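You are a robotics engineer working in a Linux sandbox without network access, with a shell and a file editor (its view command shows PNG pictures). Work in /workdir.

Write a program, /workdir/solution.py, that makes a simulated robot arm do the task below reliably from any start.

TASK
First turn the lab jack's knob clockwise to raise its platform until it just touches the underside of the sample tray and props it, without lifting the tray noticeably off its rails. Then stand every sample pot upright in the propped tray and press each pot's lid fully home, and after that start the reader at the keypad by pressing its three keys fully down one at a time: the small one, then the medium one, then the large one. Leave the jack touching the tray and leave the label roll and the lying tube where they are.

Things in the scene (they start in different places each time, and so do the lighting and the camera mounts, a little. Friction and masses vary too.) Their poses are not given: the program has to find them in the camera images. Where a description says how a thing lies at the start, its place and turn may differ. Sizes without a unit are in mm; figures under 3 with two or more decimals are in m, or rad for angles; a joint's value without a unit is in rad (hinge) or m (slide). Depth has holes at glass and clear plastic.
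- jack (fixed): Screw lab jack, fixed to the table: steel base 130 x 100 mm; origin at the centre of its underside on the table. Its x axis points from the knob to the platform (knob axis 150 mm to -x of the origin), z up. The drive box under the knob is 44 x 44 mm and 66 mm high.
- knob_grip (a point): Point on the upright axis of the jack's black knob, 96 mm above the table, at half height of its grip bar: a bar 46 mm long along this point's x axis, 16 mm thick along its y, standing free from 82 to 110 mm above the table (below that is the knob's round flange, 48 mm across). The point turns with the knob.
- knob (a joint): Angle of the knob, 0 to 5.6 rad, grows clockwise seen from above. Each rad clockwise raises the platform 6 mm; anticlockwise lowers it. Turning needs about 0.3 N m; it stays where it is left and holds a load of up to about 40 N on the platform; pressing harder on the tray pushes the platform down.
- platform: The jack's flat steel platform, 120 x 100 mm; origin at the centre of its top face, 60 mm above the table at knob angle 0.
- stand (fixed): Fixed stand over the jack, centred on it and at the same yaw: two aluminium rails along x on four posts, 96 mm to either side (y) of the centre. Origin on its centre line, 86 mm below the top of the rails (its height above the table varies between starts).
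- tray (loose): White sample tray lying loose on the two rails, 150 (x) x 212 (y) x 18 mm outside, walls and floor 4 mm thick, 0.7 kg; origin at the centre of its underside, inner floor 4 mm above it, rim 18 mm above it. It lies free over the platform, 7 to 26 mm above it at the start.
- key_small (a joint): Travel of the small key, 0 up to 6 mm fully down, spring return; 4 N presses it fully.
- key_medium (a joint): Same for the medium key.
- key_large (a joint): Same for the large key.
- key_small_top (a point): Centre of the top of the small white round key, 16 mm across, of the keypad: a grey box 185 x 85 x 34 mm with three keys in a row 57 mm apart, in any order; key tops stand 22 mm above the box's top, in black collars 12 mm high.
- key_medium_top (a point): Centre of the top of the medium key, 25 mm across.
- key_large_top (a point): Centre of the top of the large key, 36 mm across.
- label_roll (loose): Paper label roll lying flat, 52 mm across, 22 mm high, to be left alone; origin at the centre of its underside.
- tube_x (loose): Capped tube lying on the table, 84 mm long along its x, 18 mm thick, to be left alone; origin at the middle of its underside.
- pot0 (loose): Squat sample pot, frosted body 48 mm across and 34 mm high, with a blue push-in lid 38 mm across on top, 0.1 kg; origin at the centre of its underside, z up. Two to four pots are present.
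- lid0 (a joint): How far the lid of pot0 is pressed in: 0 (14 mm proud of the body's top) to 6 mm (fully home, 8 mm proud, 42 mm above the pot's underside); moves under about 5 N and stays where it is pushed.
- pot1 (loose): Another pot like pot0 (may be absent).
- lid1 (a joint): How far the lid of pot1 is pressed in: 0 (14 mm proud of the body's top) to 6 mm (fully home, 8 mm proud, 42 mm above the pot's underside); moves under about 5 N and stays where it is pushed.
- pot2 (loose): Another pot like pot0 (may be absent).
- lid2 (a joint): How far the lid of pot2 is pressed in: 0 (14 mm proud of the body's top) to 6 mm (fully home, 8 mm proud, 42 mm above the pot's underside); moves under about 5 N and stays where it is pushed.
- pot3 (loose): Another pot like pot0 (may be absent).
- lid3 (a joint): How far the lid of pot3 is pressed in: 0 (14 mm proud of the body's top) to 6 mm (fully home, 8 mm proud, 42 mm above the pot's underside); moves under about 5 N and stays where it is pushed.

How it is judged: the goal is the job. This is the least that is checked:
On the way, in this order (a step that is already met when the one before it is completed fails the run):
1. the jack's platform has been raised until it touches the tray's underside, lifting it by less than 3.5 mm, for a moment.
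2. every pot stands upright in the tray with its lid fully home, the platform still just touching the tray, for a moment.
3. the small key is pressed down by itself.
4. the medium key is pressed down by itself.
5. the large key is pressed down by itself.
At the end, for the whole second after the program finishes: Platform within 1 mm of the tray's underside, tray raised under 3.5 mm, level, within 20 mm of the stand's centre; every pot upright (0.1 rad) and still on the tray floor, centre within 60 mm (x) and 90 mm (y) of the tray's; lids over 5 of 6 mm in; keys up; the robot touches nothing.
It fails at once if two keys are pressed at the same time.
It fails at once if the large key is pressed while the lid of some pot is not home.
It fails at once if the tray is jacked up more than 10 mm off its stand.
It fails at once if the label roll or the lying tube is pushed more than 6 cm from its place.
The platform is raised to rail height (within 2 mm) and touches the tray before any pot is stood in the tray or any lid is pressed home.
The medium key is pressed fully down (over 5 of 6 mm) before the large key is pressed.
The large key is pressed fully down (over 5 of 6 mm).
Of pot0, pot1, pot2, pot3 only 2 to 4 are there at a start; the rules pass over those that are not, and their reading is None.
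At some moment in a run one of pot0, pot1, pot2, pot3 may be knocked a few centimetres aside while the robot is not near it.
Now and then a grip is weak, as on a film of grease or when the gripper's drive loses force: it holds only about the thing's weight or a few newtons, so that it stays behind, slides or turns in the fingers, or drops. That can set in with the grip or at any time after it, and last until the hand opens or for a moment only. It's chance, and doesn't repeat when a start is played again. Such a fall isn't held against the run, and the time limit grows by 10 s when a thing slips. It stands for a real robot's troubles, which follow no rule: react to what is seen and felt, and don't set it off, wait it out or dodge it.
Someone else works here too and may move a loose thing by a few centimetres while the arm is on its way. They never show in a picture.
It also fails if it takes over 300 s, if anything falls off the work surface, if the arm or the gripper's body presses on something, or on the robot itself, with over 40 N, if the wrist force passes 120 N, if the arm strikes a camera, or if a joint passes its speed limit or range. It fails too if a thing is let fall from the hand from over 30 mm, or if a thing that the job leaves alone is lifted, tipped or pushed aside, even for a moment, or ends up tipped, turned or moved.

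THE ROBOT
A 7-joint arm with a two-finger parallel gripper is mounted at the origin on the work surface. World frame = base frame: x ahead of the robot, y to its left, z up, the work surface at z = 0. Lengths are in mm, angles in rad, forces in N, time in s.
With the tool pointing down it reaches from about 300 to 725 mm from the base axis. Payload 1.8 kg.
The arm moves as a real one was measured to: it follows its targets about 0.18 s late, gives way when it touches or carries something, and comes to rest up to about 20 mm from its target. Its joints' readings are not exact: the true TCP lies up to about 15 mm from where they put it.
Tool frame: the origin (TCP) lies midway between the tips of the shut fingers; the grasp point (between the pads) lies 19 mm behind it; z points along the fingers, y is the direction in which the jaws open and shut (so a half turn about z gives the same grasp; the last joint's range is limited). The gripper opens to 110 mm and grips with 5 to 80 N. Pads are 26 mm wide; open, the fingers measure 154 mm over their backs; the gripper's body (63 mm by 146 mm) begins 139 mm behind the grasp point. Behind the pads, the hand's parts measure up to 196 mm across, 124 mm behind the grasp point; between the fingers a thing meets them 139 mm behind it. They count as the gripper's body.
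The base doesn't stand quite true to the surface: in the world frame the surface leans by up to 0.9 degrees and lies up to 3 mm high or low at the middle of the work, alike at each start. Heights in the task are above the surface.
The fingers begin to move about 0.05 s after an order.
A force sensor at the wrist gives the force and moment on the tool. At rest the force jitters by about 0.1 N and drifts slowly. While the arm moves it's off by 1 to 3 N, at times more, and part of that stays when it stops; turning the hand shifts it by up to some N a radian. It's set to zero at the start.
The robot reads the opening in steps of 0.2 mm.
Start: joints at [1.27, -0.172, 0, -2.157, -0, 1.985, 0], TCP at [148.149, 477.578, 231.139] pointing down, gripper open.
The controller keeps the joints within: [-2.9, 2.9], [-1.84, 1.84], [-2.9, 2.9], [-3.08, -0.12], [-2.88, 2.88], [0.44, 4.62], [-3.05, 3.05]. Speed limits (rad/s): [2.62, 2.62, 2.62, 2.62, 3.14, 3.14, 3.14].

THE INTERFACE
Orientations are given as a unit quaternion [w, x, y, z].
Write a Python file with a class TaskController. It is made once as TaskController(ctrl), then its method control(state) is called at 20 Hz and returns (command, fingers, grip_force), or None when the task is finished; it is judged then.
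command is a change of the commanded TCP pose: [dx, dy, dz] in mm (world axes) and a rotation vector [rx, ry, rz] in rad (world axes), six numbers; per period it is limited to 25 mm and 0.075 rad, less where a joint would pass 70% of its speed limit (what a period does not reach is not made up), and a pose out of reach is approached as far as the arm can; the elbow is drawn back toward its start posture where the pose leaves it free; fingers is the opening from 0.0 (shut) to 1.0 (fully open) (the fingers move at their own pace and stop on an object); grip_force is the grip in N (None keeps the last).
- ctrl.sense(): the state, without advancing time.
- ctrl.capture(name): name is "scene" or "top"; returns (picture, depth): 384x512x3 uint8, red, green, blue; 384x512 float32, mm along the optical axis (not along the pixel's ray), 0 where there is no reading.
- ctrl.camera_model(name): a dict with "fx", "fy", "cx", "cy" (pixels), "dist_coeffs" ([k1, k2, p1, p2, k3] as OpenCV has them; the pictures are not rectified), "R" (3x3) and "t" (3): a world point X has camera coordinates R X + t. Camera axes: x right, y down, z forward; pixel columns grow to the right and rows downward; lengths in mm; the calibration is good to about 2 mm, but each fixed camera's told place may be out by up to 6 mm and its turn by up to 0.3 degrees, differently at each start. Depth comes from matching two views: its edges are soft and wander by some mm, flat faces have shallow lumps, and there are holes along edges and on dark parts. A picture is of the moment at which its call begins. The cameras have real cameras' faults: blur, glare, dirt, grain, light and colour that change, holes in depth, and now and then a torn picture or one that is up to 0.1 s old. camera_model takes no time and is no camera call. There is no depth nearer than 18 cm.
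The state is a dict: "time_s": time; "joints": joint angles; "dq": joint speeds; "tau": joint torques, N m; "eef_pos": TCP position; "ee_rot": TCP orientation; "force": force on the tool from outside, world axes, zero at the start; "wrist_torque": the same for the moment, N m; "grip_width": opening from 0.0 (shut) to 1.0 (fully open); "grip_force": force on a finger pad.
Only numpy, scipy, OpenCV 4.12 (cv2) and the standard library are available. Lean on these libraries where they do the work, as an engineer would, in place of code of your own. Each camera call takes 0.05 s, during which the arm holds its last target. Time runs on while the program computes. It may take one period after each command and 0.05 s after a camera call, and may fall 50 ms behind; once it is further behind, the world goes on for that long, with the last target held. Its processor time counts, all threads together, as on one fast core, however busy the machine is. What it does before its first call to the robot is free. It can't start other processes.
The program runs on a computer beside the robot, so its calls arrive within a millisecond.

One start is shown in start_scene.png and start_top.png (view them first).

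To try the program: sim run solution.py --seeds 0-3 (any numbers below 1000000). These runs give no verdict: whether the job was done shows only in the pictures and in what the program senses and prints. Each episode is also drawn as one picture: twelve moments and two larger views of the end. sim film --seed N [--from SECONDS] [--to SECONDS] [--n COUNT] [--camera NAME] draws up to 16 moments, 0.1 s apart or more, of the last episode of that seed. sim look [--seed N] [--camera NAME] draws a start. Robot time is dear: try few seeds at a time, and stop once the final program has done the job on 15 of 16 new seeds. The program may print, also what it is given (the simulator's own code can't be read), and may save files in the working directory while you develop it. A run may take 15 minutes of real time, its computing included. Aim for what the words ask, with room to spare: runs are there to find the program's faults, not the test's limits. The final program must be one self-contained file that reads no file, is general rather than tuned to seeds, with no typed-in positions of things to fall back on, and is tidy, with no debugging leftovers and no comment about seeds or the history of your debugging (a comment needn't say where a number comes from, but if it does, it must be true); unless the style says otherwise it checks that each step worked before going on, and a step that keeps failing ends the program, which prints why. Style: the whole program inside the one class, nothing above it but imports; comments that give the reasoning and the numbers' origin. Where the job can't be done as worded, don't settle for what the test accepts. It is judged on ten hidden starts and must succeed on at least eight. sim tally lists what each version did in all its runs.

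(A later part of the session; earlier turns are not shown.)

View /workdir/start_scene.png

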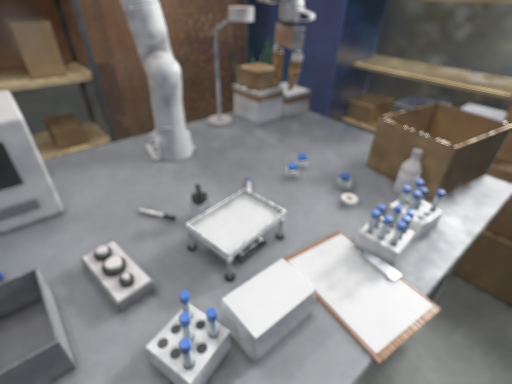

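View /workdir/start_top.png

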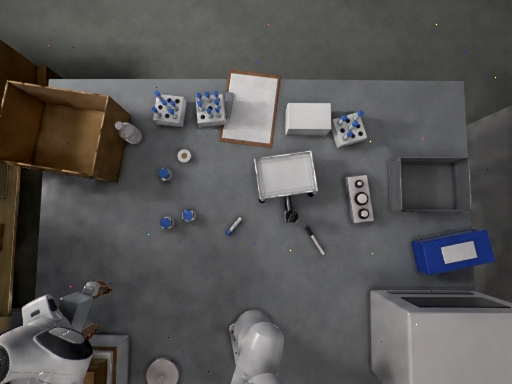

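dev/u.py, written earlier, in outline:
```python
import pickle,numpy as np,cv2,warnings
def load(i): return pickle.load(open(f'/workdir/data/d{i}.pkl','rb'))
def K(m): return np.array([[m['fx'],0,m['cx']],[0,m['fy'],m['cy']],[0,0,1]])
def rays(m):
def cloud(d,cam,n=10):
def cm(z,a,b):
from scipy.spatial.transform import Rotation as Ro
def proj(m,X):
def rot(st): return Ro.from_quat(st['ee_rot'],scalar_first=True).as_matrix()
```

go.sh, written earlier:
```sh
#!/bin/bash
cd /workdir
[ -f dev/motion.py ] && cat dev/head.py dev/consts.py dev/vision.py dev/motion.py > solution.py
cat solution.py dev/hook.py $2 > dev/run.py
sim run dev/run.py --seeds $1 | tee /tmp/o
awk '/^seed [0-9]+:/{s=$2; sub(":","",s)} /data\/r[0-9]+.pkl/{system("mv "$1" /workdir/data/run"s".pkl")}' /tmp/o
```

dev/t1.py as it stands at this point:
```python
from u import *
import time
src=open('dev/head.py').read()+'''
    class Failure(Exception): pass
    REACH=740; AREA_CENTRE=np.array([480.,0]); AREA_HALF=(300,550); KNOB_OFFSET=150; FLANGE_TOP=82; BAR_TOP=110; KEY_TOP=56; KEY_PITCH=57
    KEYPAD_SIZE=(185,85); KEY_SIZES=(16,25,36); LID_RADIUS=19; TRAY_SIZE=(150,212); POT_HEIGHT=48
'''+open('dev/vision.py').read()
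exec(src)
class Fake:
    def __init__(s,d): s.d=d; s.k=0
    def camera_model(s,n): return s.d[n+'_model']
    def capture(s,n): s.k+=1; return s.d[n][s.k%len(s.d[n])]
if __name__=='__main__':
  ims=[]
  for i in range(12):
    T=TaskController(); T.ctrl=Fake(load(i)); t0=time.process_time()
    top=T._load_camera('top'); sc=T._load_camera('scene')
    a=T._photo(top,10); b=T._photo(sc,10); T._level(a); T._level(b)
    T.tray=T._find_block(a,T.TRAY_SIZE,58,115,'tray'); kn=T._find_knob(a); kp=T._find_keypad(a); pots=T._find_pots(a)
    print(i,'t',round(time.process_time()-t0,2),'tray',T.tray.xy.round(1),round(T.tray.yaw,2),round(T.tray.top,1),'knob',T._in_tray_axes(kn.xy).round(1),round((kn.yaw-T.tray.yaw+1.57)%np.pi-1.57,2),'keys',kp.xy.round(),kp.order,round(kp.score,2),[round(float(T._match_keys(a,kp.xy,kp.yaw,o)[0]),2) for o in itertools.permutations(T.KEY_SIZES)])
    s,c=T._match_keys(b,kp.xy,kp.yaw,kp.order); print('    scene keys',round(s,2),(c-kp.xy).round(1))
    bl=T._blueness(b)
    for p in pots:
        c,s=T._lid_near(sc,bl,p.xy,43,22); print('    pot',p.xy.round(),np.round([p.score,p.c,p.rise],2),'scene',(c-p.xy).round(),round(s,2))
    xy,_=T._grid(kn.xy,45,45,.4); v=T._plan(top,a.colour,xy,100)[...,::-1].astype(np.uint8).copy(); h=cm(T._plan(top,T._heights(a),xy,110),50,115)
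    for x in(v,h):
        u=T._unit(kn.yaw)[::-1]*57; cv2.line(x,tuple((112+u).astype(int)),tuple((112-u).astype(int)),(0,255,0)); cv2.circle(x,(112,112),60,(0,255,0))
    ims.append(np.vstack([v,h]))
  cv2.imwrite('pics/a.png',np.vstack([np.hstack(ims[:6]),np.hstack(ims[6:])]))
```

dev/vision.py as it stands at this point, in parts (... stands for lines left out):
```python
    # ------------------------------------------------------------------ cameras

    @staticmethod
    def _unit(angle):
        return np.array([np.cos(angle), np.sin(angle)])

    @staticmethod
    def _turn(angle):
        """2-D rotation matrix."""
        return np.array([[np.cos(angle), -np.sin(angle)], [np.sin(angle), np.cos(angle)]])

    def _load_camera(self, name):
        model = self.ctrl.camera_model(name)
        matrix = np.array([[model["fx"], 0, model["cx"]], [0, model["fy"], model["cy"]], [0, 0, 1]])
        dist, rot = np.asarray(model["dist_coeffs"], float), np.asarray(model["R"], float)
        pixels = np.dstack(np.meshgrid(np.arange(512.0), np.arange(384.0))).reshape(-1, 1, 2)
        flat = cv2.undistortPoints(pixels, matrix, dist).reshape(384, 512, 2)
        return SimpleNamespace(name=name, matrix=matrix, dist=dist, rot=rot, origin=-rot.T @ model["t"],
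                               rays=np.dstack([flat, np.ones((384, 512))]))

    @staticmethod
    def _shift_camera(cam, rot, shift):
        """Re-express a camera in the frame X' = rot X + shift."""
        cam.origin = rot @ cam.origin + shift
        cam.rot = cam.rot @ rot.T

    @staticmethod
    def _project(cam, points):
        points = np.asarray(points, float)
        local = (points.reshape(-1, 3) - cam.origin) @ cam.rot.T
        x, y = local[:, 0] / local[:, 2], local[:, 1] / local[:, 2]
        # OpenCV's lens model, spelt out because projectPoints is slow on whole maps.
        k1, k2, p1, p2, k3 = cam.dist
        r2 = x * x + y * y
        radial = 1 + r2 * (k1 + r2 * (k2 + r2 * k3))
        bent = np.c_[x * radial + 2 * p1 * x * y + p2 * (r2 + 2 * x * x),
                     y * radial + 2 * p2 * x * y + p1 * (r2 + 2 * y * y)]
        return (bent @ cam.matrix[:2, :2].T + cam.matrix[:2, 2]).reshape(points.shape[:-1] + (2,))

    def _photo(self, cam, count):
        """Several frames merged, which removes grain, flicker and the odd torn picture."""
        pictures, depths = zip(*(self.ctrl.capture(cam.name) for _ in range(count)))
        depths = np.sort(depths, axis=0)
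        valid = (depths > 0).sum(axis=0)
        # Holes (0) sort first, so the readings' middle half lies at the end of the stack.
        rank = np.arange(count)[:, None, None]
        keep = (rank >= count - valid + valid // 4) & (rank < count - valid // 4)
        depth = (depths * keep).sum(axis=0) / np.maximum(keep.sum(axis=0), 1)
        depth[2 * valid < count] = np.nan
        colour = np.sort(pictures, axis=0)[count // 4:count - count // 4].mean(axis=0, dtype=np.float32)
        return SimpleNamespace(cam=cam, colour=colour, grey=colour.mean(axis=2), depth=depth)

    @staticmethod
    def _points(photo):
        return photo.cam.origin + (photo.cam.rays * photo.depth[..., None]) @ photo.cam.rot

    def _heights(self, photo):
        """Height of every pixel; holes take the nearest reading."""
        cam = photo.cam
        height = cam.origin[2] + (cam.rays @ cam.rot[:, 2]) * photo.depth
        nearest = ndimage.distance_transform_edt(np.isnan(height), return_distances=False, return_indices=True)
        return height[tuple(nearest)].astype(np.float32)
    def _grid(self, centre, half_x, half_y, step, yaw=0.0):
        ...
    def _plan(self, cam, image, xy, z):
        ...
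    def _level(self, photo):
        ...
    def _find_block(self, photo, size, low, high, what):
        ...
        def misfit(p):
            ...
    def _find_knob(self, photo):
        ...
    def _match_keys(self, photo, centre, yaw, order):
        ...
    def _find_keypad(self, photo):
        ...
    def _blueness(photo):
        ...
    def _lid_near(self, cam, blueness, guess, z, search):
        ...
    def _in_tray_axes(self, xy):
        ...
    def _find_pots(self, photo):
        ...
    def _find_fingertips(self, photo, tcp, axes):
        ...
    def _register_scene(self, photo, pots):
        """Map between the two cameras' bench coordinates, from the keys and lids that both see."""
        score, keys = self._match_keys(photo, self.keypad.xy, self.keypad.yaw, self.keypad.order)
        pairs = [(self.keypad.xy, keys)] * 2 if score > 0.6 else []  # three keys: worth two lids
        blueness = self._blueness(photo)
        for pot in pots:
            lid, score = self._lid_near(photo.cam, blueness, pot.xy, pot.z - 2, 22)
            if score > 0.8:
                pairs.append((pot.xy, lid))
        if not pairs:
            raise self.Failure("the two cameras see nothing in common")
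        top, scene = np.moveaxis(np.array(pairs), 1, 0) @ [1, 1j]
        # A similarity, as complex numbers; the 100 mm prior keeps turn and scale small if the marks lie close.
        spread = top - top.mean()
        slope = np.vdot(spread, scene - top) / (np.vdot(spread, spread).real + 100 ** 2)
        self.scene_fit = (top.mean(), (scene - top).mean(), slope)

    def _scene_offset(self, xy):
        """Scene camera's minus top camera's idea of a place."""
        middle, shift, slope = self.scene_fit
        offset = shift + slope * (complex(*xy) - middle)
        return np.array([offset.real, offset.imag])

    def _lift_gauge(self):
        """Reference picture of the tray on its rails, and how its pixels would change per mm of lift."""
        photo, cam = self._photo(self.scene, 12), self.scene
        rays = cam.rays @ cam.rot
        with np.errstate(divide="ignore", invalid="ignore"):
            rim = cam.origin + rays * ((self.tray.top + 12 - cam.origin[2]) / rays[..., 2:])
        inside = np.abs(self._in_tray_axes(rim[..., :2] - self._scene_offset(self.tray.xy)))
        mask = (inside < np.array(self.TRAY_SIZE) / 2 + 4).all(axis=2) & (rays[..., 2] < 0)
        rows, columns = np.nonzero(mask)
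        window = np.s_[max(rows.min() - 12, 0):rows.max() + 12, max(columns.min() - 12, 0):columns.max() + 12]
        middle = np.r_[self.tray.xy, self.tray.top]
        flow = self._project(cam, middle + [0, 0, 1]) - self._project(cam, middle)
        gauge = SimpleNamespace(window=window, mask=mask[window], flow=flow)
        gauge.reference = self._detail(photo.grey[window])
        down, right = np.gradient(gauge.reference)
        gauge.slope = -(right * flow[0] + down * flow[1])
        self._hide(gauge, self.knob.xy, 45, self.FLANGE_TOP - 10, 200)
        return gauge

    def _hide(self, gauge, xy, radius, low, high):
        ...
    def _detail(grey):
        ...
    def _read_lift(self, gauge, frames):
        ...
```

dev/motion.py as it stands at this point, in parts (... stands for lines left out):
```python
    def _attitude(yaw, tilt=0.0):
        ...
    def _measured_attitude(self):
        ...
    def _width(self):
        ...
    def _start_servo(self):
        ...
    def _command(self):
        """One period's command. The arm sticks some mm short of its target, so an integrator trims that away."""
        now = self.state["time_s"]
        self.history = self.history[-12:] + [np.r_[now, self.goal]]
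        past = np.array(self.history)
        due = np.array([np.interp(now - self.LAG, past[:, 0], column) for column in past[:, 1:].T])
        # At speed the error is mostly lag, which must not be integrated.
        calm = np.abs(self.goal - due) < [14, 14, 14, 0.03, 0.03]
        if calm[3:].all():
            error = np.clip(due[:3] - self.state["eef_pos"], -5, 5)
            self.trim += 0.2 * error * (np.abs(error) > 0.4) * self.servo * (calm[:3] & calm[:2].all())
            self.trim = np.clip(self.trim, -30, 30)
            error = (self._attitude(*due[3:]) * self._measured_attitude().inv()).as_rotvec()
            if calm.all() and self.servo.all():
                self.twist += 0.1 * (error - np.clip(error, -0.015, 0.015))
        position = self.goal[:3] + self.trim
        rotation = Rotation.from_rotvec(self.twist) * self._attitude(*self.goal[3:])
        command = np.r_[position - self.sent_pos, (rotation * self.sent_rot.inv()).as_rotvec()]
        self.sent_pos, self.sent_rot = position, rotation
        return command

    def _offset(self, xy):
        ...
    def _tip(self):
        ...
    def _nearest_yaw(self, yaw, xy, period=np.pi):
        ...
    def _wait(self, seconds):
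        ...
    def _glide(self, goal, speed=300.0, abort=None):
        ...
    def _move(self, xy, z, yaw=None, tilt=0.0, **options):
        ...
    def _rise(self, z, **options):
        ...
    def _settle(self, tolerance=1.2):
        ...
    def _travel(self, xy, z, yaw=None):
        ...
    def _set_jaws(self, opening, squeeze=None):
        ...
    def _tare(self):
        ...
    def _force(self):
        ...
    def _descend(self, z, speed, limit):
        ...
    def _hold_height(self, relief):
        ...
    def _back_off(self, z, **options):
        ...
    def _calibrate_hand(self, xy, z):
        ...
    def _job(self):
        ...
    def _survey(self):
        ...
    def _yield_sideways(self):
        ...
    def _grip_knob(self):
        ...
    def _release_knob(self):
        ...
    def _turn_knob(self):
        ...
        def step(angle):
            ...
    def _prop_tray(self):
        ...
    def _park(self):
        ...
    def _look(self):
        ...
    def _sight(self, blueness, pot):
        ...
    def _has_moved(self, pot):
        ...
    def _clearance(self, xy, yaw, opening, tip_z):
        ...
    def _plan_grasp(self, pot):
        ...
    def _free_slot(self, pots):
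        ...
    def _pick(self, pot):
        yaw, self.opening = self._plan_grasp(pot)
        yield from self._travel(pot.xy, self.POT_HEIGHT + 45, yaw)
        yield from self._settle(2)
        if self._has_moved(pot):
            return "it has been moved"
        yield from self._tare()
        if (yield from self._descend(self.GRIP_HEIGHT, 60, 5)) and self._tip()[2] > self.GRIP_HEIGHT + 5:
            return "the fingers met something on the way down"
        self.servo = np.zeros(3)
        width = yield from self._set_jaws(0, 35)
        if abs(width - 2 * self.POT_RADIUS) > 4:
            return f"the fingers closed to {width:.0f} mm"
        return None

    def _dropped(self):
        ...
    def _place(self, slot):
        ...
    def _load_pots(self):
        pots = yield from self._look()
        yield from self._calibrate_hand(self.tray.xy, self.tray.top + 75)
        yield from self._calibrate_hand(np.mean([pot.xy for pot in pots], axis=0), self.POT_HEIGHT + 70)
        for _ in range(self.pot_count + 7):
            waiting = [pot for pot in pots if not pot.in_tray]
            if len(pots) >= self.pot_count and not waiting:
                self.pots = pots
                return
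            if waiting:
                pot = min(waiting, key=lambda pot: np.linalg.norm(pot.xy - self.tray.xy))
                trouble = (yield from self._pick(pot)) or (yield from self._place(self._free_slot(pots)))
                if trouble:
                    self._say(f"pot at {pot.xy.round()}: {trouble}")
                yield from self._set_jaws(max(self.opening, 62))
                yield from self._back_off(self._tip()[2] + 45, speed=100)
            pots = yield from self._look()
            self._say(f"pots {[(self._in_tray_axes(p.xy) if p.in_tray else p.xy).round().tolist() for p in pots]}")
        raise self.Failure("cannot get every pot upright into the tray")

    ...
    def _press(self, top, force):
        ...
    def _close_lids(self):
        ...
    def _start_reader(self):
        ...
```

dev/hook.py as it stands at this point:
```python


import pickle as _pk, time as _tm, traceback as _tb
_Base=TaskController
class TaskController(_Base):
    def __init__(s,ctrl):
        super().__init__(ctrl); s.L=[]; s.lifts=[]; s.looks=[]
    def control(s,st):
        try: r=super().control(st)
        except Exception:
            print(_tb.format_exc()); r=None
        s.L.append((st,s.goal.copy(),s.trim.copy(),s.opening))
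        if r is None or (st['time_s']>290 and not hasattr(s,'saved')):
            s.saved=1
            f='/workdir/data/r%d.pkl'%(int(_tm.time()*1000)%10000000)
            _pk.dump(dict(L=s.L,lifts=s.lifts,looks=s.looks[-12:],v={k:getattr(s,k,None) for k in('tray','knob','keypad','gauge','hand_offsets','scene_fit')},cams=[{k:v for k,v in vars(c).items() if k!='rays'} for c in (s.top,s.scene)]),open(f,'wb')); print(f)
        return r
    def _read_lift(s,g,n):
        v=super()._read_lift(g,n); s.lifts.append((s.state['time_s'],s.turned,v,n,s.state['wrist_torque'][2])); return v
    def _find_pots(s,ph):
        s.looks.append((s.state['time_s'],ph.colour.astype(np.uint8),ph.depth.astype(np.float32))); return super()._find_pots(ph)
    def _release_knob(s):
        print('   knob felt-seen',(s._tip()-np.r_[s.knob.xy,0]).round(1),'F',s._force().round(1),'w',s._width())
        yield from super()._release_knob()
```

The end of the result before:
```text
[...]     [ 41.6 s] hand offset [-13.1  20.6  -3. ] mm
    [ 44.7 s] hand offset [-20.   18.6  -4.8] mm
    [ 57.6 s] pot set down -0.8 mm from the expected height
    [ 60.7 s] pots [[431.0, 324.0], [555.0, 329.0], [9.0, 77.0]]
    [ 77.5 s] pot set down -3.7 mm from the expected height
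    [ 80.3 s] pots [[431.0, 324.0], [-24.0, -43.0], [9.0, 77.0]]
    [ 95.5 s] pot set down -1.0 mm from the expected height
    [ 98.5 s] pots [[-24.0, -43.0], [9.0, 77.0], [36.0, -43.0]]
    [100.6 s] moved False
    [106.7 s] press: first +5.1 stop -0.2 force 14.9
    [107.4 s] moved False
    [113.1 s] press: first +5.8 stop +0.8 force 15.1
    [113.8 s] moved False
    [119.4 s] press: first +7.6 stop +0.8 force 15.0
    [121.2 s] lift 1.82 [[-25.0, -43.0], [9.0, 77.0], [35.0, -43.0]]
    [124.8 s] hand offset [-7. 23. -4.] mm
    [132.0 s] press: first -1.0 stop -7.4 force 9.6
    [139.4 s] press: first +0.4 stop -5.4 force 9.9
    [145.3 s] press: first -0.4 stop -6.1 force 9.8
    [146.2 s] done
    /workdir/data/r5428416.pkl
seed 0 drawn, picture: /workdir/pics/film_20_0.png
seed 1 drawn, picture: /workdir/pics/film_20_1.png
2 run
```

```bash
cd /workdir; cat > dev/p.py <<'E'
from u import *
import sys
d=pickle.load(open(f'data/run{sys.argv[1]}.pkl','rb')); a,b=map(float,sys.argv[2:4])
L=[l for l in d['L'] if a<l[0]['time_s']<b]
t=[l[0]['time_s'] for l in L]; g=lambda k:np.array([l[0][k] for l in L]); G=np.array([l[1] for l in L]); p=g('eef_pos')
P=[('pos-med',t,np.clip(p-np.median(p,0),-25,25)),('err',t,np.clip(p-G[:,:3],-15,15)),('trim',t,[l[2] for l in L]),('F',t,g('force')),('width,gripF',t,np.c_[g('grip_width')*110,g('grip_force')]),('Tz',t,g('wrist_torque')[:,2])]
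lf=np.array([l for l in d['lifts'] if a<l[0]<b])
if len(lf)>2: P.append(('lift',lf[:,0],lf[:,2]))
plot(P,'pics/'+(sys.argv[4] if len(sys.argv)>4 else 'a')+'.png',H=190)
E
python3 dev/p.py 0 6 22; python3 dev/p.py 1 84 114 b
```

View /workdir/pics/a.png

View /workdir/pics/b.png

View /workdir/pics/film_20_1.png

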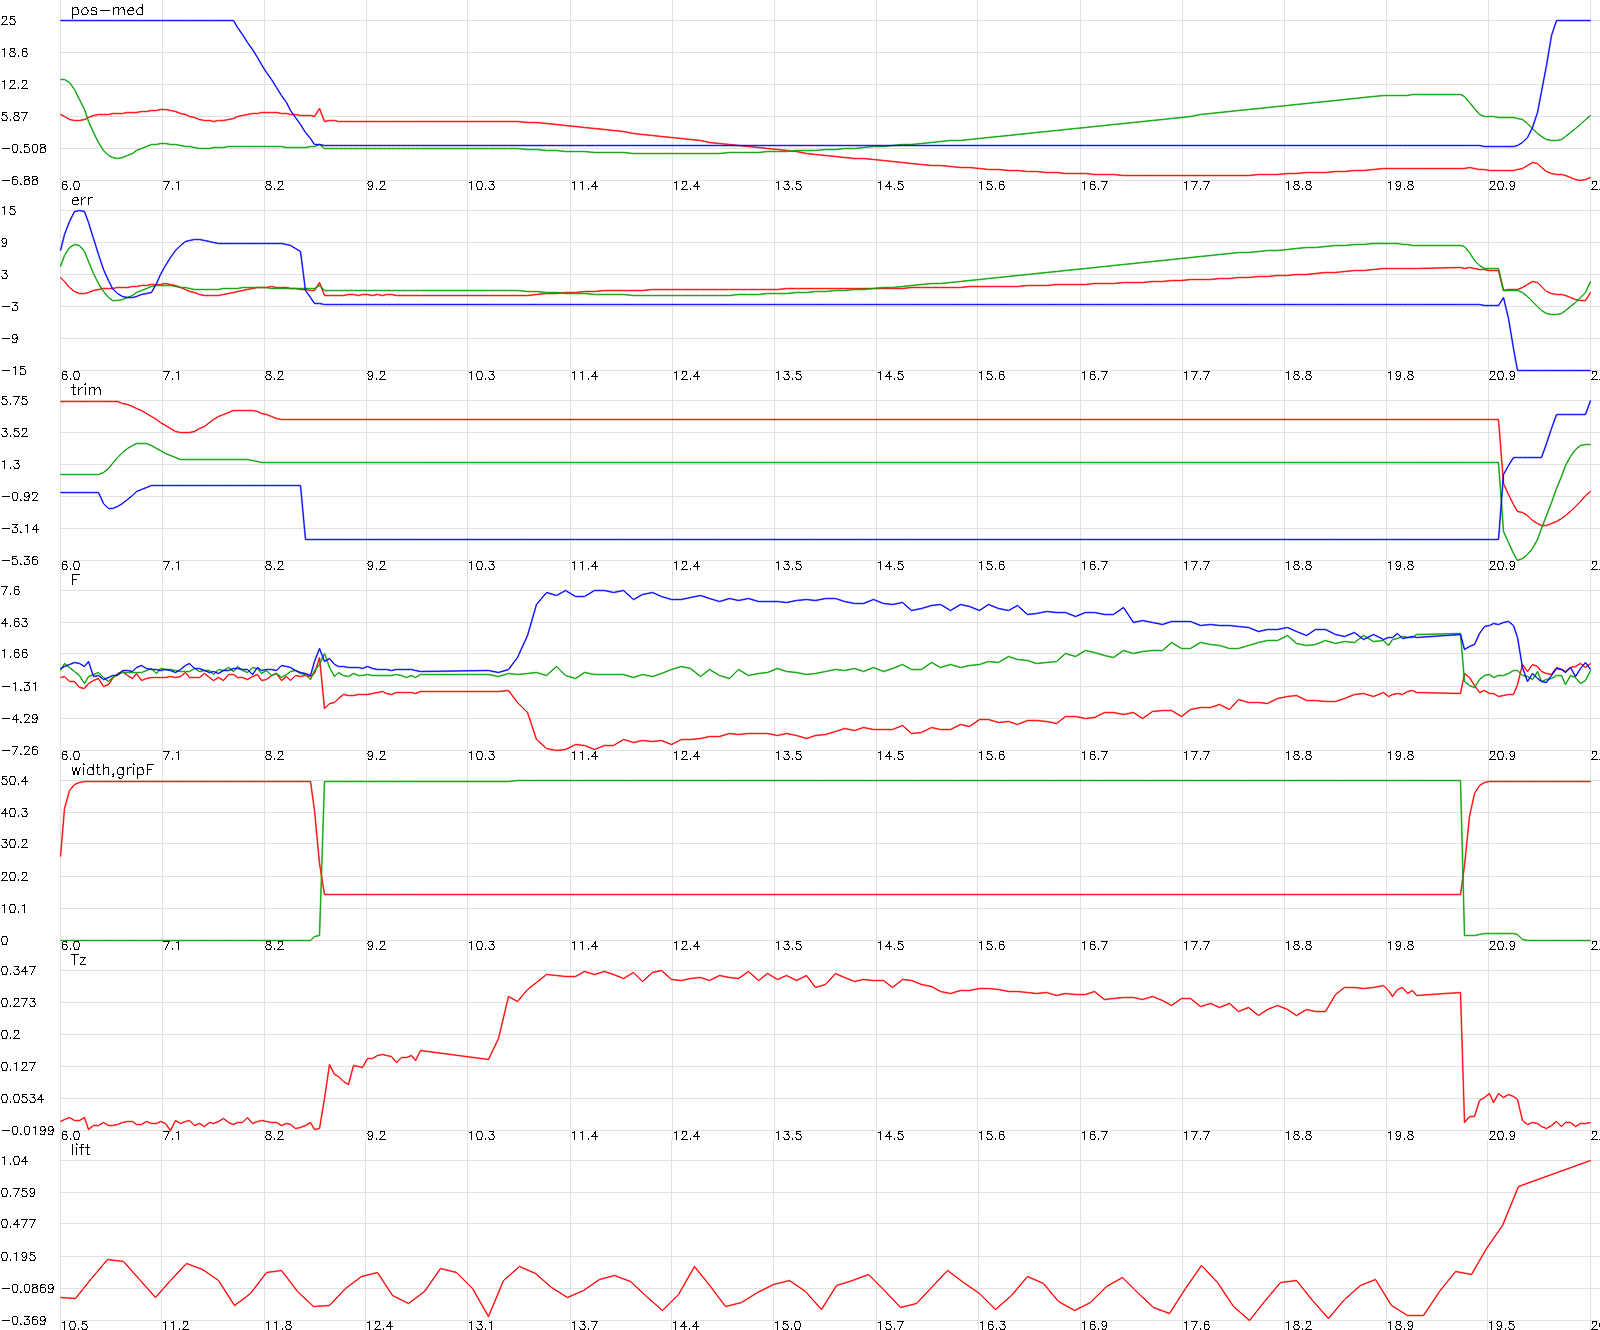

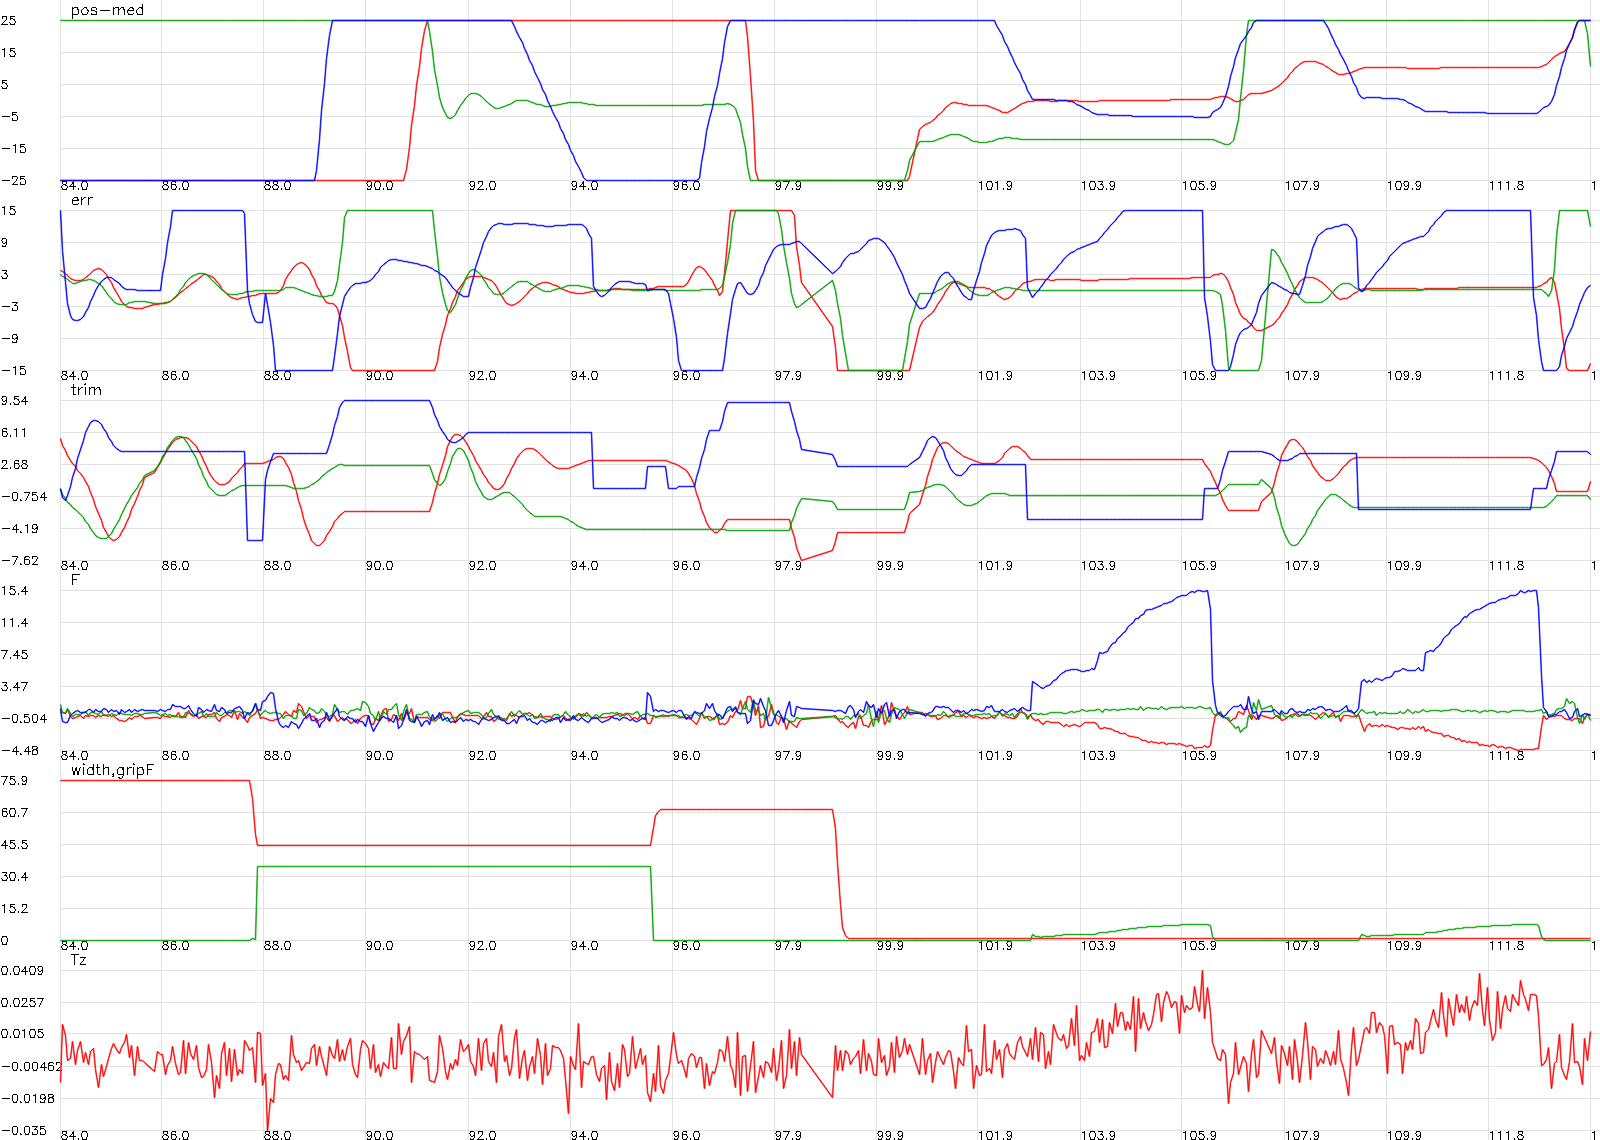

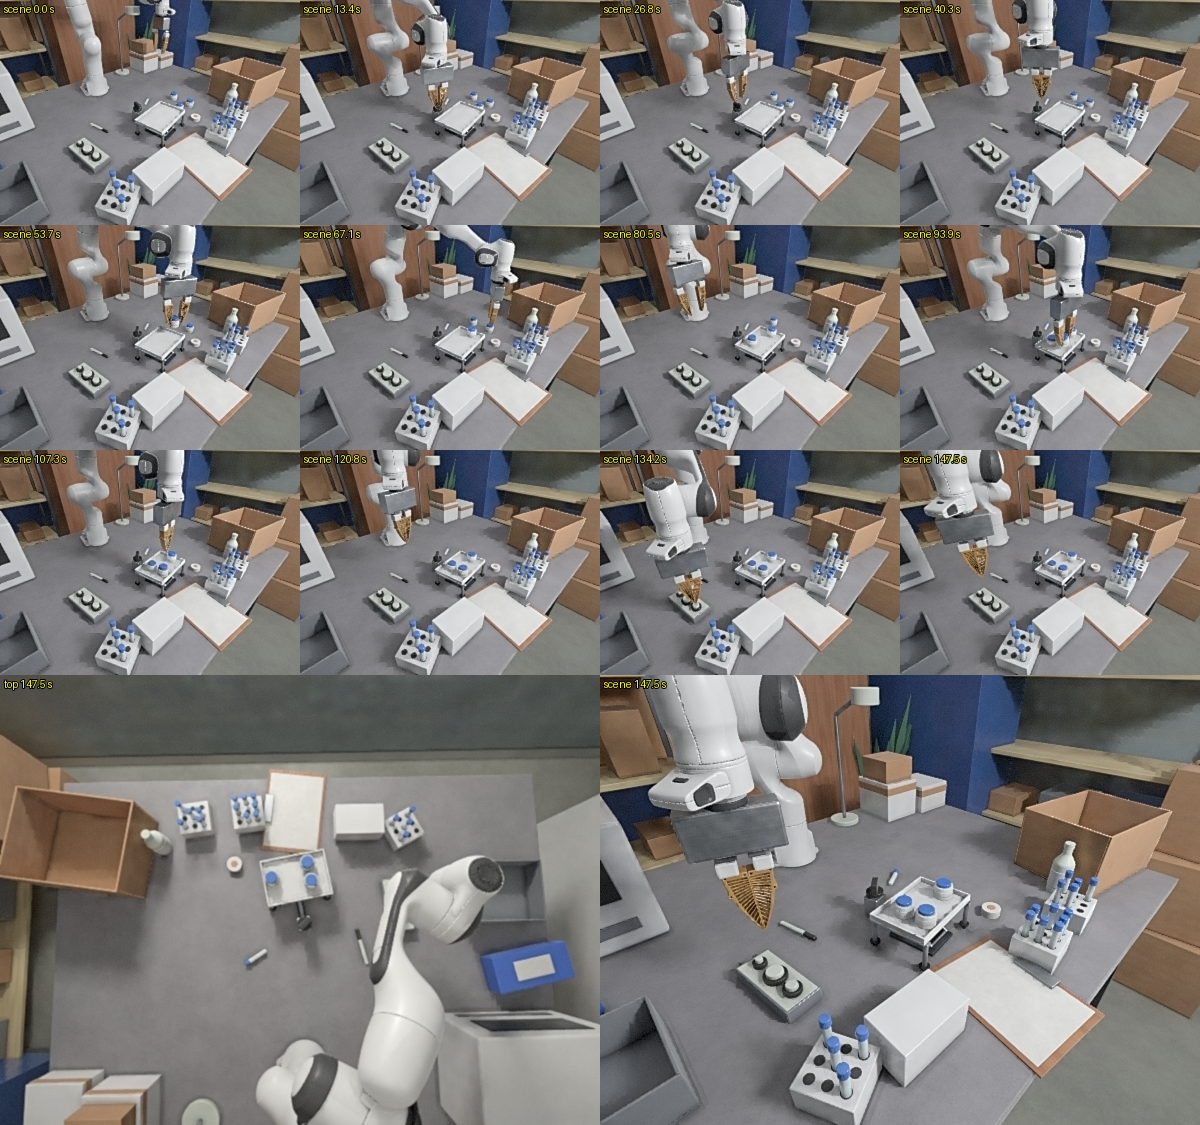

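```bash
cd /workdir; python3 - <<'E'
s=open('dev/vision.py').read()
a=s.index("    def _lift_gauge(self):")
s=s[:a]+'''    @staticmethod
    def _detail(grey):
        """Band-passed log brightness: edges stay, while exposure changes and soft shadows go."""
        log = np.log(grey.astype(np.float32) + 10)
        return cv2.GaussianBlur(log, (0, 0), 0.8) - cv2.GaussianBlur(log, (0, 0), 2.5)

    def _lift_gauge(self):
        """Reference picture of the tray on its rails, with the edges that rise with it and those that stay."""
        cam = self.scene
        reference = self._detail(self._photo(cam, 12).grey)

        def covered(xy, low, high):
            outline = [np.r_[p + self._scene_offset(p), z] for p in xy for z in (low, high)]
            hull = cv2.convexHull(self._project(cam, outline).round().astype(np.int32))
            return cv2.fillConvexPoly(np.zeros(reference.shape, np.uint8), hull, 1) > 0

        signs = np.array([[1, 1], [1, -1], [-1, -1], [-1, 1]])
        corners = self.tray.xy + signs * (np.array(self.TRAY_SIZE) / 2 + 4) @ self._turn(self.tray.yaw).T
        hand = covered(self.knob.xy + 40 * signs, self.FLANGE_TOP - 10, 250)
        rim = covered(corners, self.tray.top + 12, self.tray.top + 14)
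        # The camera shakes a little; the bench's things in front of the tray tell by how much.
        bench = ndimage.distance_transform_edt(~covered(corners, 0, self.tray.top + 14))
        bench = (bench > 6) & (bench < 110) & ~hand
        bench[:np.nonzero(rim)[0].min() + 15] = False
        gradient = np.dstack(np.gradient(reference))
        strength = np.linalg.norm(gradient, axis=2)
        bench &= strength > np.percentile(strength[bench], 85)
        middle = np.r_[self.tray.xy, self.tray.top]
        flow = (self._project(cam, middle + [0, 0, 1]) - self._project(cam, middle))[::-1]
        return SimpleNamespace(reference=reference, gradient=gradient, tray=rim & ~hand, bench=bench, flow=flow)

    def _read_lift(self, gauge, frames):
        """Lift of the tray in mm (1 mm is a quarter of a pixel), by robust Lucas-Kanade."""
        detail = self._detail(np.median([self.ctrl.capture("scene")[0].mean(axis=2) for _ in range(frames)], axis=0))
        spline = ndimage.spline_filter(detail, output=np.float32)

        def image_shift(mask):
            pixels, reference = np.array(np.nonzero(mask)), gauge.reference[mask]
            design = np.c_[-gauge.gradient[mask], reference]
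            shift, weight = np.zeros(2), np.ones(len(design))
            for _ in range(4):
                change = ndimage.map_coordinates(spline, pixels + shift[:, None], prefilter=False,
                                                 mode="mirror") - reference
                fit = np.linalg.lstsq(design * weight[:, None], change * weight, rcond=None)[0]
                shift += fit[:2]
                residual = np.abs(change - design @ fit)
                weight = 1 / np.hypot(1, residual / (4 * np.median(residual) + 1e-4))
            return shift

        return (image_shift(gauge.tray) - image_shift(gauge.bench)) @ gauge.flow / (gauge.flow @ gauge.flow)
'''
open('dev/vision.py','w').write(s)
s=open('dev/motion.py').read()
s=s.replace("self.trim += 0.2 * error","self.trim += 0.14 * error")
s=s.replace('''        for pot in pots:
            self._hide(self.gauge, pot.xy, 34, self.tray.top, top + 5)
''','')
s=s.replace("abs(width - 2 * self.POT_RADIUS) > 4","abs(width + 2 - 2 * self.POT_RADIUS) > 4")
s=s.replace('''        pots = yield from self._look()
        yield from self._calibrate_hand(self.tray.xy''','''        pots = yield from self._look()
        self._say(f"lift {self._read_lift(self.gauge, 8):.2f}")
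        yield from self._calibrate_hand(self.tray.xy''')
open('dev/motion.py','w').write(s)
E
cat >> dev/hook.py <<'E'
    def _turn_knob(s):
        n=len(s.L); r=yield from super()._turn_knob()
        L=s.L[n+5:]
        if len(L)>20:
            p=np.array([l[0]['eef_pos'][:2] for l in L]); R=Rotation.from_quat([l[0]['ee_rot'] for l in L],scalar_first=True).as_matrix()
            A=np.concatenate([np.tile(np.eye(2),(len(L),1,1)),R[:,:2,:1]],2).reshape(-1,3)
            f=np.linalg.lstsq(A,p.ravel(),rcond=None)[0]; print('   KNOB axis felt-seen',(f[:2]+s._offset(f[:2])[:2]-s.knob.xy).round(1),'r',f[2].round(1),'seen in tray',s._in_tray_axes(s.knob.xy).round(1))
        return r
    def _find_fingertips(s,ph,tcp,ax):
        s.__dict__.setdefault('fing',[]).append((ph.colour.astype(np.uint8),ph.depth.astype(np.float32),tcp,ax))
        return super()._find_fingertips(ph,tcp,ax)
    def _place(s,slot):
        print('   pick yaw',s.goal[3].round(2),'tip',s._tip().round(1),'w',round(s._width(),1),'slot',s._in_tray_axes(slot).round(),'tray yaw',round(s.tray.yaw,2))
        return (yield from super()._place(slot))
E
sed -i "s/'gauge','hand_offsets'/'fing','hand_offsets'/" dev/hook.py
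cat > dev/t3.py <<'E'
from u import *
import sys
for i in sys.argv[1:]:
    d=pickle.load(open(f'data/run{i}.pkl','rb')); lf=np.array(d['lifts']); lf=lf[lf[:,0]<60]
    k=(lf[:,3]==1)&(lf[:,1]<lf[-1,1]-.4)
    print(i,'noise',lf[k,2].mean().round(2),lf[k,2].std().round(2),np.abs(lf[k,2]).max().round(2)); e=lf[lf[:,1]>lf[-1,1]-.36]
    print(np.c_[(e[:,1]-lf[-1,1])*6,e[:,2],e[:,4]].round(2).T)
E
dev/go.sh 2-5; python3 dev/t3.py 2 3 4 5
```

```text
seed 2: ran (135.93 s, 0.38 s of it while the program computed)
  peaks (forces smoothed over 0.04 s; joint_speed as a share of its limit): {'wrist_N': 15.4, 'joint_speed': 0.46}; upsets: ['pot0 was moved 19 mm at 31.3 s', 'pot2 knocked at 64.6 s']
  printed:
    [  0.0 s] tray at [ 573. -116.], floor 79 mm high; 3 pots; keys in the order (16, 25, 36)
    [  5.9 s] hand offset [0.9 9.5 2. ] mm
    [ 20.3 s] knob turned 2.28 rad, tray lifted 0.86 mm
       KNOB axis felt-seen [-3.2  1.4] r 5.9 seen in tray [149.3   1.7]
    [ 20.3 s] knob: propped
       knob felt-seen [-8.6 -1.  88.2] F [-3.1  1.4  6. ] w 13.936651583710407
    [ 25.4 s] lift 0.88
    [ 28.7 s] hand offset [ 2.8 11.8 -2.2] mm
    [ 32.6 s] hand offset [-4.4  9.6 -0.7] mm
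       pick yaw -0.96 tip [446.1 202.6   6.9] w 45.0 slot [31. 43.] tray yaw 2.97
    [ 44.4 s] pot set down -5.2 mm from the expected height
    [ 47.1 s] pots [[417.0, 331.0], [584.0, 358.0], [35.0, 42.0]]
       pick yaw 1.14 tip [421.2 330.7   8. ] w 45.0 slot [-31. -43.] tray yaw 2.97
    [ 62.0 s] pot set down -4.0 mm from the expected height
    [ 64.9 s] pots [[584.0, 358.0], [47.0, 26.0], [-35.0, -43.0]]
       pick yaw 1.14 tip [587.1 358.8  10.7] w 45.0 slot [-31.  43.] tray yaw 2.97
    [ 81.2 s] pot set down -5.0 mm from the expected height
    [ 84.1 s] pots [[48.0, 26.0], [-35.0, 43.0], [-35.0, -43.0]]
    [ 85.7 s] moved False
    [ 92.6 s] press: first +4.3 stop -2.2 force 14.8
    [ 93.2 s] moved False
    [ 99.2 s] press: first +4.2 stop -1.8 force 14.7
    [ 99.8 s] moved False
    [106.9 s] press: first +4.1 stop -1.0 force 14.7
    [108.6 s] lift -0.61 [[47.0, 25.0], [-35.0, 43.0], [-37.0, -43.0]]
    [112.4 s] hand offset [ 6.4 10.7 -3. ] mm
    [119.6 s] press: first -0.8 stop -7.0 force 9.6
    [126.7 s] press: first +0.4 stop -6.0 force 9.7
    [133.7 s] press: first +1.7 stop -5.0 force 9.8
    [134.6 s] done
    /workdir/data/r5850312.pkl
seed 3: ran (144.55 s, 0.45 s of it while the program computed)
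  peaks (forces smoothed over 0.04 s; joint_speed as a share of its limit): {'wrist_N': 15.51, 'joint_speed': 0.5}; upsets: ['pot0 was moved 25 mm at 3.1 s', 'pot3 knocked at 36.8 s']
  printed:
    [  0.0 s] tray at [619. -56.], floor 83 mm high; 3 pots; keys in the order (36, 25, 16)
    [  5.9 s] hand offset [-4.5  6.2  1. ] mm
       KNOB axis felt-seen [-0.2  2. ] r 2.3 seen in tray [-154.2    4.4]
    [ 24.4 s] knob: wound up
       knob felt-seen [-2.5  1.6 88.8] F [-2.3  1.2  6.2] w 13.687782805429865
    [ 34.1 s] knob turned 3.14 rad, tray lifted 0.95 mm
    [ 34.1 s] knob: propped
       knob felt-seen [ 0.5  1.8 88.1] F [-1.   1.9  3.1] w 13.687782805429865
    [ 37.0 s] lift 1.00
    [ 40.5 s] hand offset [-3.9  9.  -4.9] mm
    [ 44.1 s] hand offset [-9.7  5.7 -2.8] mm
       pick yaw -2.05 tip [604.3 218.    8. ] w 45.0 slot [31. 43.] tray yaw 0.04
    [ 57.0 s] pot set down -4.2 mm from the expected height
    [ 60.1 s] pots [[438.0, 252.0], [553.0, 387.0], [30.0, 41.0]]
       pick yaw 1.09 tip [440.7 251.1   5.6] w 45.0 slot [-31. -43.] tray yaw 0.04
    [ 73.0 s] pot set down -5.7 mm from the expected height
    [ 75.8 s] pots [[553.0, 387.0], [-23.0, -45.0], [30.0, 41.0]]
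       pick yaw 1.09 tip [556.9 386.9   8.9] w 45.0 slot [-31.  43.] tray yaw 0.04
    [ 91.8 s] pot set down -5.7 mm from the expected height
    [ 94.7 s] pots [[-27.0, 41.0], [-23.0, -45.0], [30.0, 41.0]]
    [ 96.8 s] moved False
    [103.3 s] press: first +4.1 stop -2.6 force 14.9
    [103.9 s] moved False
    [110.0 s] press: first +2.5 stop -3.1 force 14.7
    [110.7 s] moved False
    [116.8 s] press: first +4.0 stop -2.1 force 14.9
    [118.6 s] lift -0.18 [[-28.0, 41.0], [-23.0, -45.0], [29.0, 41.0]]
    [122.3 s] hand offset [ 0.2  7.1 -3. ] mm
    [129.8 s] press: first +1.1 stop -4.2 force 9.9
    [136.5 s] press: first +1.2 stop -4.8 force 9.6
    [142.3 s] press: first +0.5 stop -5.6 force 9.7
    [143.2 s] done
    /workdir/data/r5877086.pkl
seed 4: ran (159.97 s, 0.52 s of it while the program computed)
  peaks (forces smoothed over 0.04 s; joint_speed as a share of its limit): {'wrist_N': 23.13, 'joint_speed': 0.46}
  printed:
    [  0.0 s] tray at [613. -99.], floor 88 mm high; 4 pots; keys in the order (16, 36, 25)
    [  6.0 s] hand offset [-9.2  9.8  2. ] mm
    [ 26.8 s] knob turned 3.63 rad, tray lifted 0.99 mm
       KNOB axis felt-seen [-1.1 -1.4] r 0.6 seen in tray [154.2  -1.3]
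    [ 26.8 s] knob: propped
       knob felt-seen [-0.9 -1.9 88. ] F [-1.8  0.5  4. ] w 13.936651583710407
    [ 29.6 s] lift 1.15
    [ 33.0 s] hand offset [-6.8 11.4 -3.3] mm
    [ 36.8 s] hand offset [-11.9  10.   -2.7] mm
       pick yaw -0.98 tip [582.3 216.1   7.9] w 45.0 slot [31. 43.] tray yaw 2.95
    [ 48.1 s] pot set down -5.3 mm from the expected height
    [ 50.9 s] pots [[459.0, 326.0], [504.0, 250.0], [524.0, 405.0], [32.0, 42.0]]
       pick yaw 1.38 tip [507.4 250.    6.9] w 45.0 slot [-31. -43.] tray yaw 2.95
    [ 64.4 s] pot set down -3.6 mm from the expected height
    [ 67.4 s] pots [[459.0, 326.0], [524.0, 405.0], [32.0, 42.0], [-35.0, -42.0]]
       pick yaw 1.38 tip [462.7 325.4   7. ] w 45.0 slot [-31.  43.] tray yaw 2.95
    [ 83.3 s] pot set down -4.6 mm from the expected height
    [ 86.2 s] pots [[524.0, 405.0], [32.0, 42.0], [-38.0, 44.0], [-35.0, -42.0]]
       pick yaw 1.12 tip [528.2 404.8   8.7] w 45.0 slot [ 31. -43.] tray yaw 2.95
    [101.5 s] pot set down -5.1 mm from the expected height
    [104.4 s] pots [[32.0, 42.0], [28.0, -42.0], [-38.0, 44.0], [-35.0, -42.0]]
    [106.3 s] moved False
    [113.0 s] press: first +2.7 stop -2.7 force 14.8
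    [113.6 s] moved False
    [119.5 s] press: first +4.3 stop -1.9 force 14.5
    [120.2 s] moved False
    [126.3 s] press: first +4.6 stop -2.1 force 14.9
    [126.9 s] moved False
    [133.2 s] press: first +4.4 stop -1.5 force 15.1
    [134.9 s] lift -0.51 [[33.0, 42.0], [29.0, -42.0], [-37.0, 44.0], [-34.0, -43.0]]
    [138.8 s] hand offset [-3.2  8.9 -1.9] mm
    [146.2 s] press: first +2.7 stop -4.1 force 9.7
    [152.3 s] press: first +0.8 stop -5.5 force 9.9
    [157.8 s] press: first +1.4 stop -4.7 force 9.9
    [158.7 s] done
    /workdir/data/r5930728.pkl
seed 5: ran (105.27 s, 0.37 s of it while the program computed)
  peaks (forces smoothed over 0.04 s; joint_speed as a share of its limit): {'wrist_N': 18.8, 'joint_speed': 0.54}; upsets: ['pot2 knocked at 77.3 s']
  printed:
    [  0.0 s] tray at [578. -24.], floor 82 mm high; 2 pots; keys in the order (16, 25, 36)
    [  5.6 s] hand offset [-8.5  8.1  1. ] mm
    [ 19.8 s] knob turned 2.71 rad, tray lifted 0.90 mm
       KNOB axis felt-seen [-4.   0.6] r -4.6 seen in tray [146.7   4.8]
    [ 19.8 s] knob: propped
       knob felt-seen [-8.7  0.7 87.5] F [-2.4  1.3  5.1] w 13.687782805429865
    [ 22.6 s] lift 1.55
    [ 26.0 s] hand offset [-7.4 10.4 -4.9] mm
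    [ 29.2 s] hand offset [-11.5   5.   -1.8] mm
       pick yaw -0.88 tip [517.6 198.    7.2] w 45.0 slot [31. 43.] tray yaw 3.05
    [ 40.9 s] pot set down -6.7 mm from the expected height
    [ 43.6 s] pots [[615.0, 284.0], [32.0, 42.0]]
       pick yaw -1.67 tip [618.7 285.1  10. ] w 45.0 slot [-31. -43.] tray yaw 3.05
    [ 57.3 s] pot set down -0.0 mm from the expected height
    [ 60.3 s] pots [[32.0, 43.0], [-32.0, -42.0]]
    [ 62.1 s] moved False
    [ 68.9 s] press: first +2.5 stop -5.4 force 14.8
    [ 69.6 s] moved False
    [ 76.0 s] press: first +3.6 stop -4.2 force 14.7
    [ 77.7 s] lift 1.43 [[16.0, 71.0], [-32.0, -42.0]]
    [ 81.3 s] hand offset [-3.9 12.  -2. ] mm
    [ 89.0 s] press: first -0.9 stop -7.9 force 9.8
    [ 96.1 s] press: first +0.7 stop -6.2 force 9.9
    [103.1 s] press: first +1.5 stop -5.2 force 9.7
    [104.0 s] done
    /workdir/data/r5809429.pkl
seed 2 drawn, picture: /workdir/pics/film_24_2.png
seed 3 drawn, picture: /workdir/pics/film_24_3.png
seed 4 drawn, picture: /workdir/pics/film_24_4.png
seed 5 drawn, picture: /workdir/pics/film_24_5.png
4 run
2 noise 0.06 0.05 0.18
[[-2.14 -1.97 -1.79 -1.61 -1.43 -1.25 -1.07 -0.89 -0.72 -0.55 -0.37  0.
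   0.  ]
 [ 0.05  0.08  0.15  0.14  0.13  0.04  0.05  0.1   0.25  0.31  0.46  0.86
   0.88]
 [ 0.3   0.3   0.31  0.28  0.29  0.29  0.3   0.29  0.33  0.34  0.34  0.32
   0.  ]]
3 noise -0.0 0.05 0.12
[[-2.06 -1.88 -1.7  -1.52 -1.51 -1.46 -1.37 -1.23 -1.07 -0.9  -0.72 -0.55
  -0.37  0.    0.  ]
 [-0.02 -0.    0.06 -0.03 -0.03 -0.01  0.05  0.01 -0.01 -0.03  0.14  0.4
   0.54  0.95  1.  ]
 [ 0.27  0.27  0.28 -0.25 -0.2   0.16  0.27  0.26  0.27  0.31  0.32  0.31
   0.31  0.3   0.01]]
4 noise -0.05 0.08 0.21
[[-2.16 -1.98 -1.8  -1.62 -1.44 -1.26 -1.08 -0.9  -0.72 -0.55 -0.37  0.
   0.  ]
 [-0.14 -0.14 -0.16 -0.04  0.06 -0.06 -0.14 -0.12  0.01  0.45  0.57  0.99
   1.15]
 [ 0.27  0.27  0.27  0.27  0.27  0.27  0.26  0.32  0.31  0.32  0.31  0.32
  -0.  ]]
5 noise 0.09 0.07 0.24
[[-2.15 -1.97 -1.79 -1.61 -1.43 -1.25 -1.07 -0.9  -0.72 -0.55 -0.37  0.
   0.  ]
 [ 0.1   0.18  0.03  0.22  0.2   0.11  0.17  0.09  0.18  0.61  0.72  0.9
   1.55]
 [ 0.3   0.27  0.28  0.29  0.27  0.28  0.27  0.3   0.31  0.33  0.32  0.3
  -0.02]]
```

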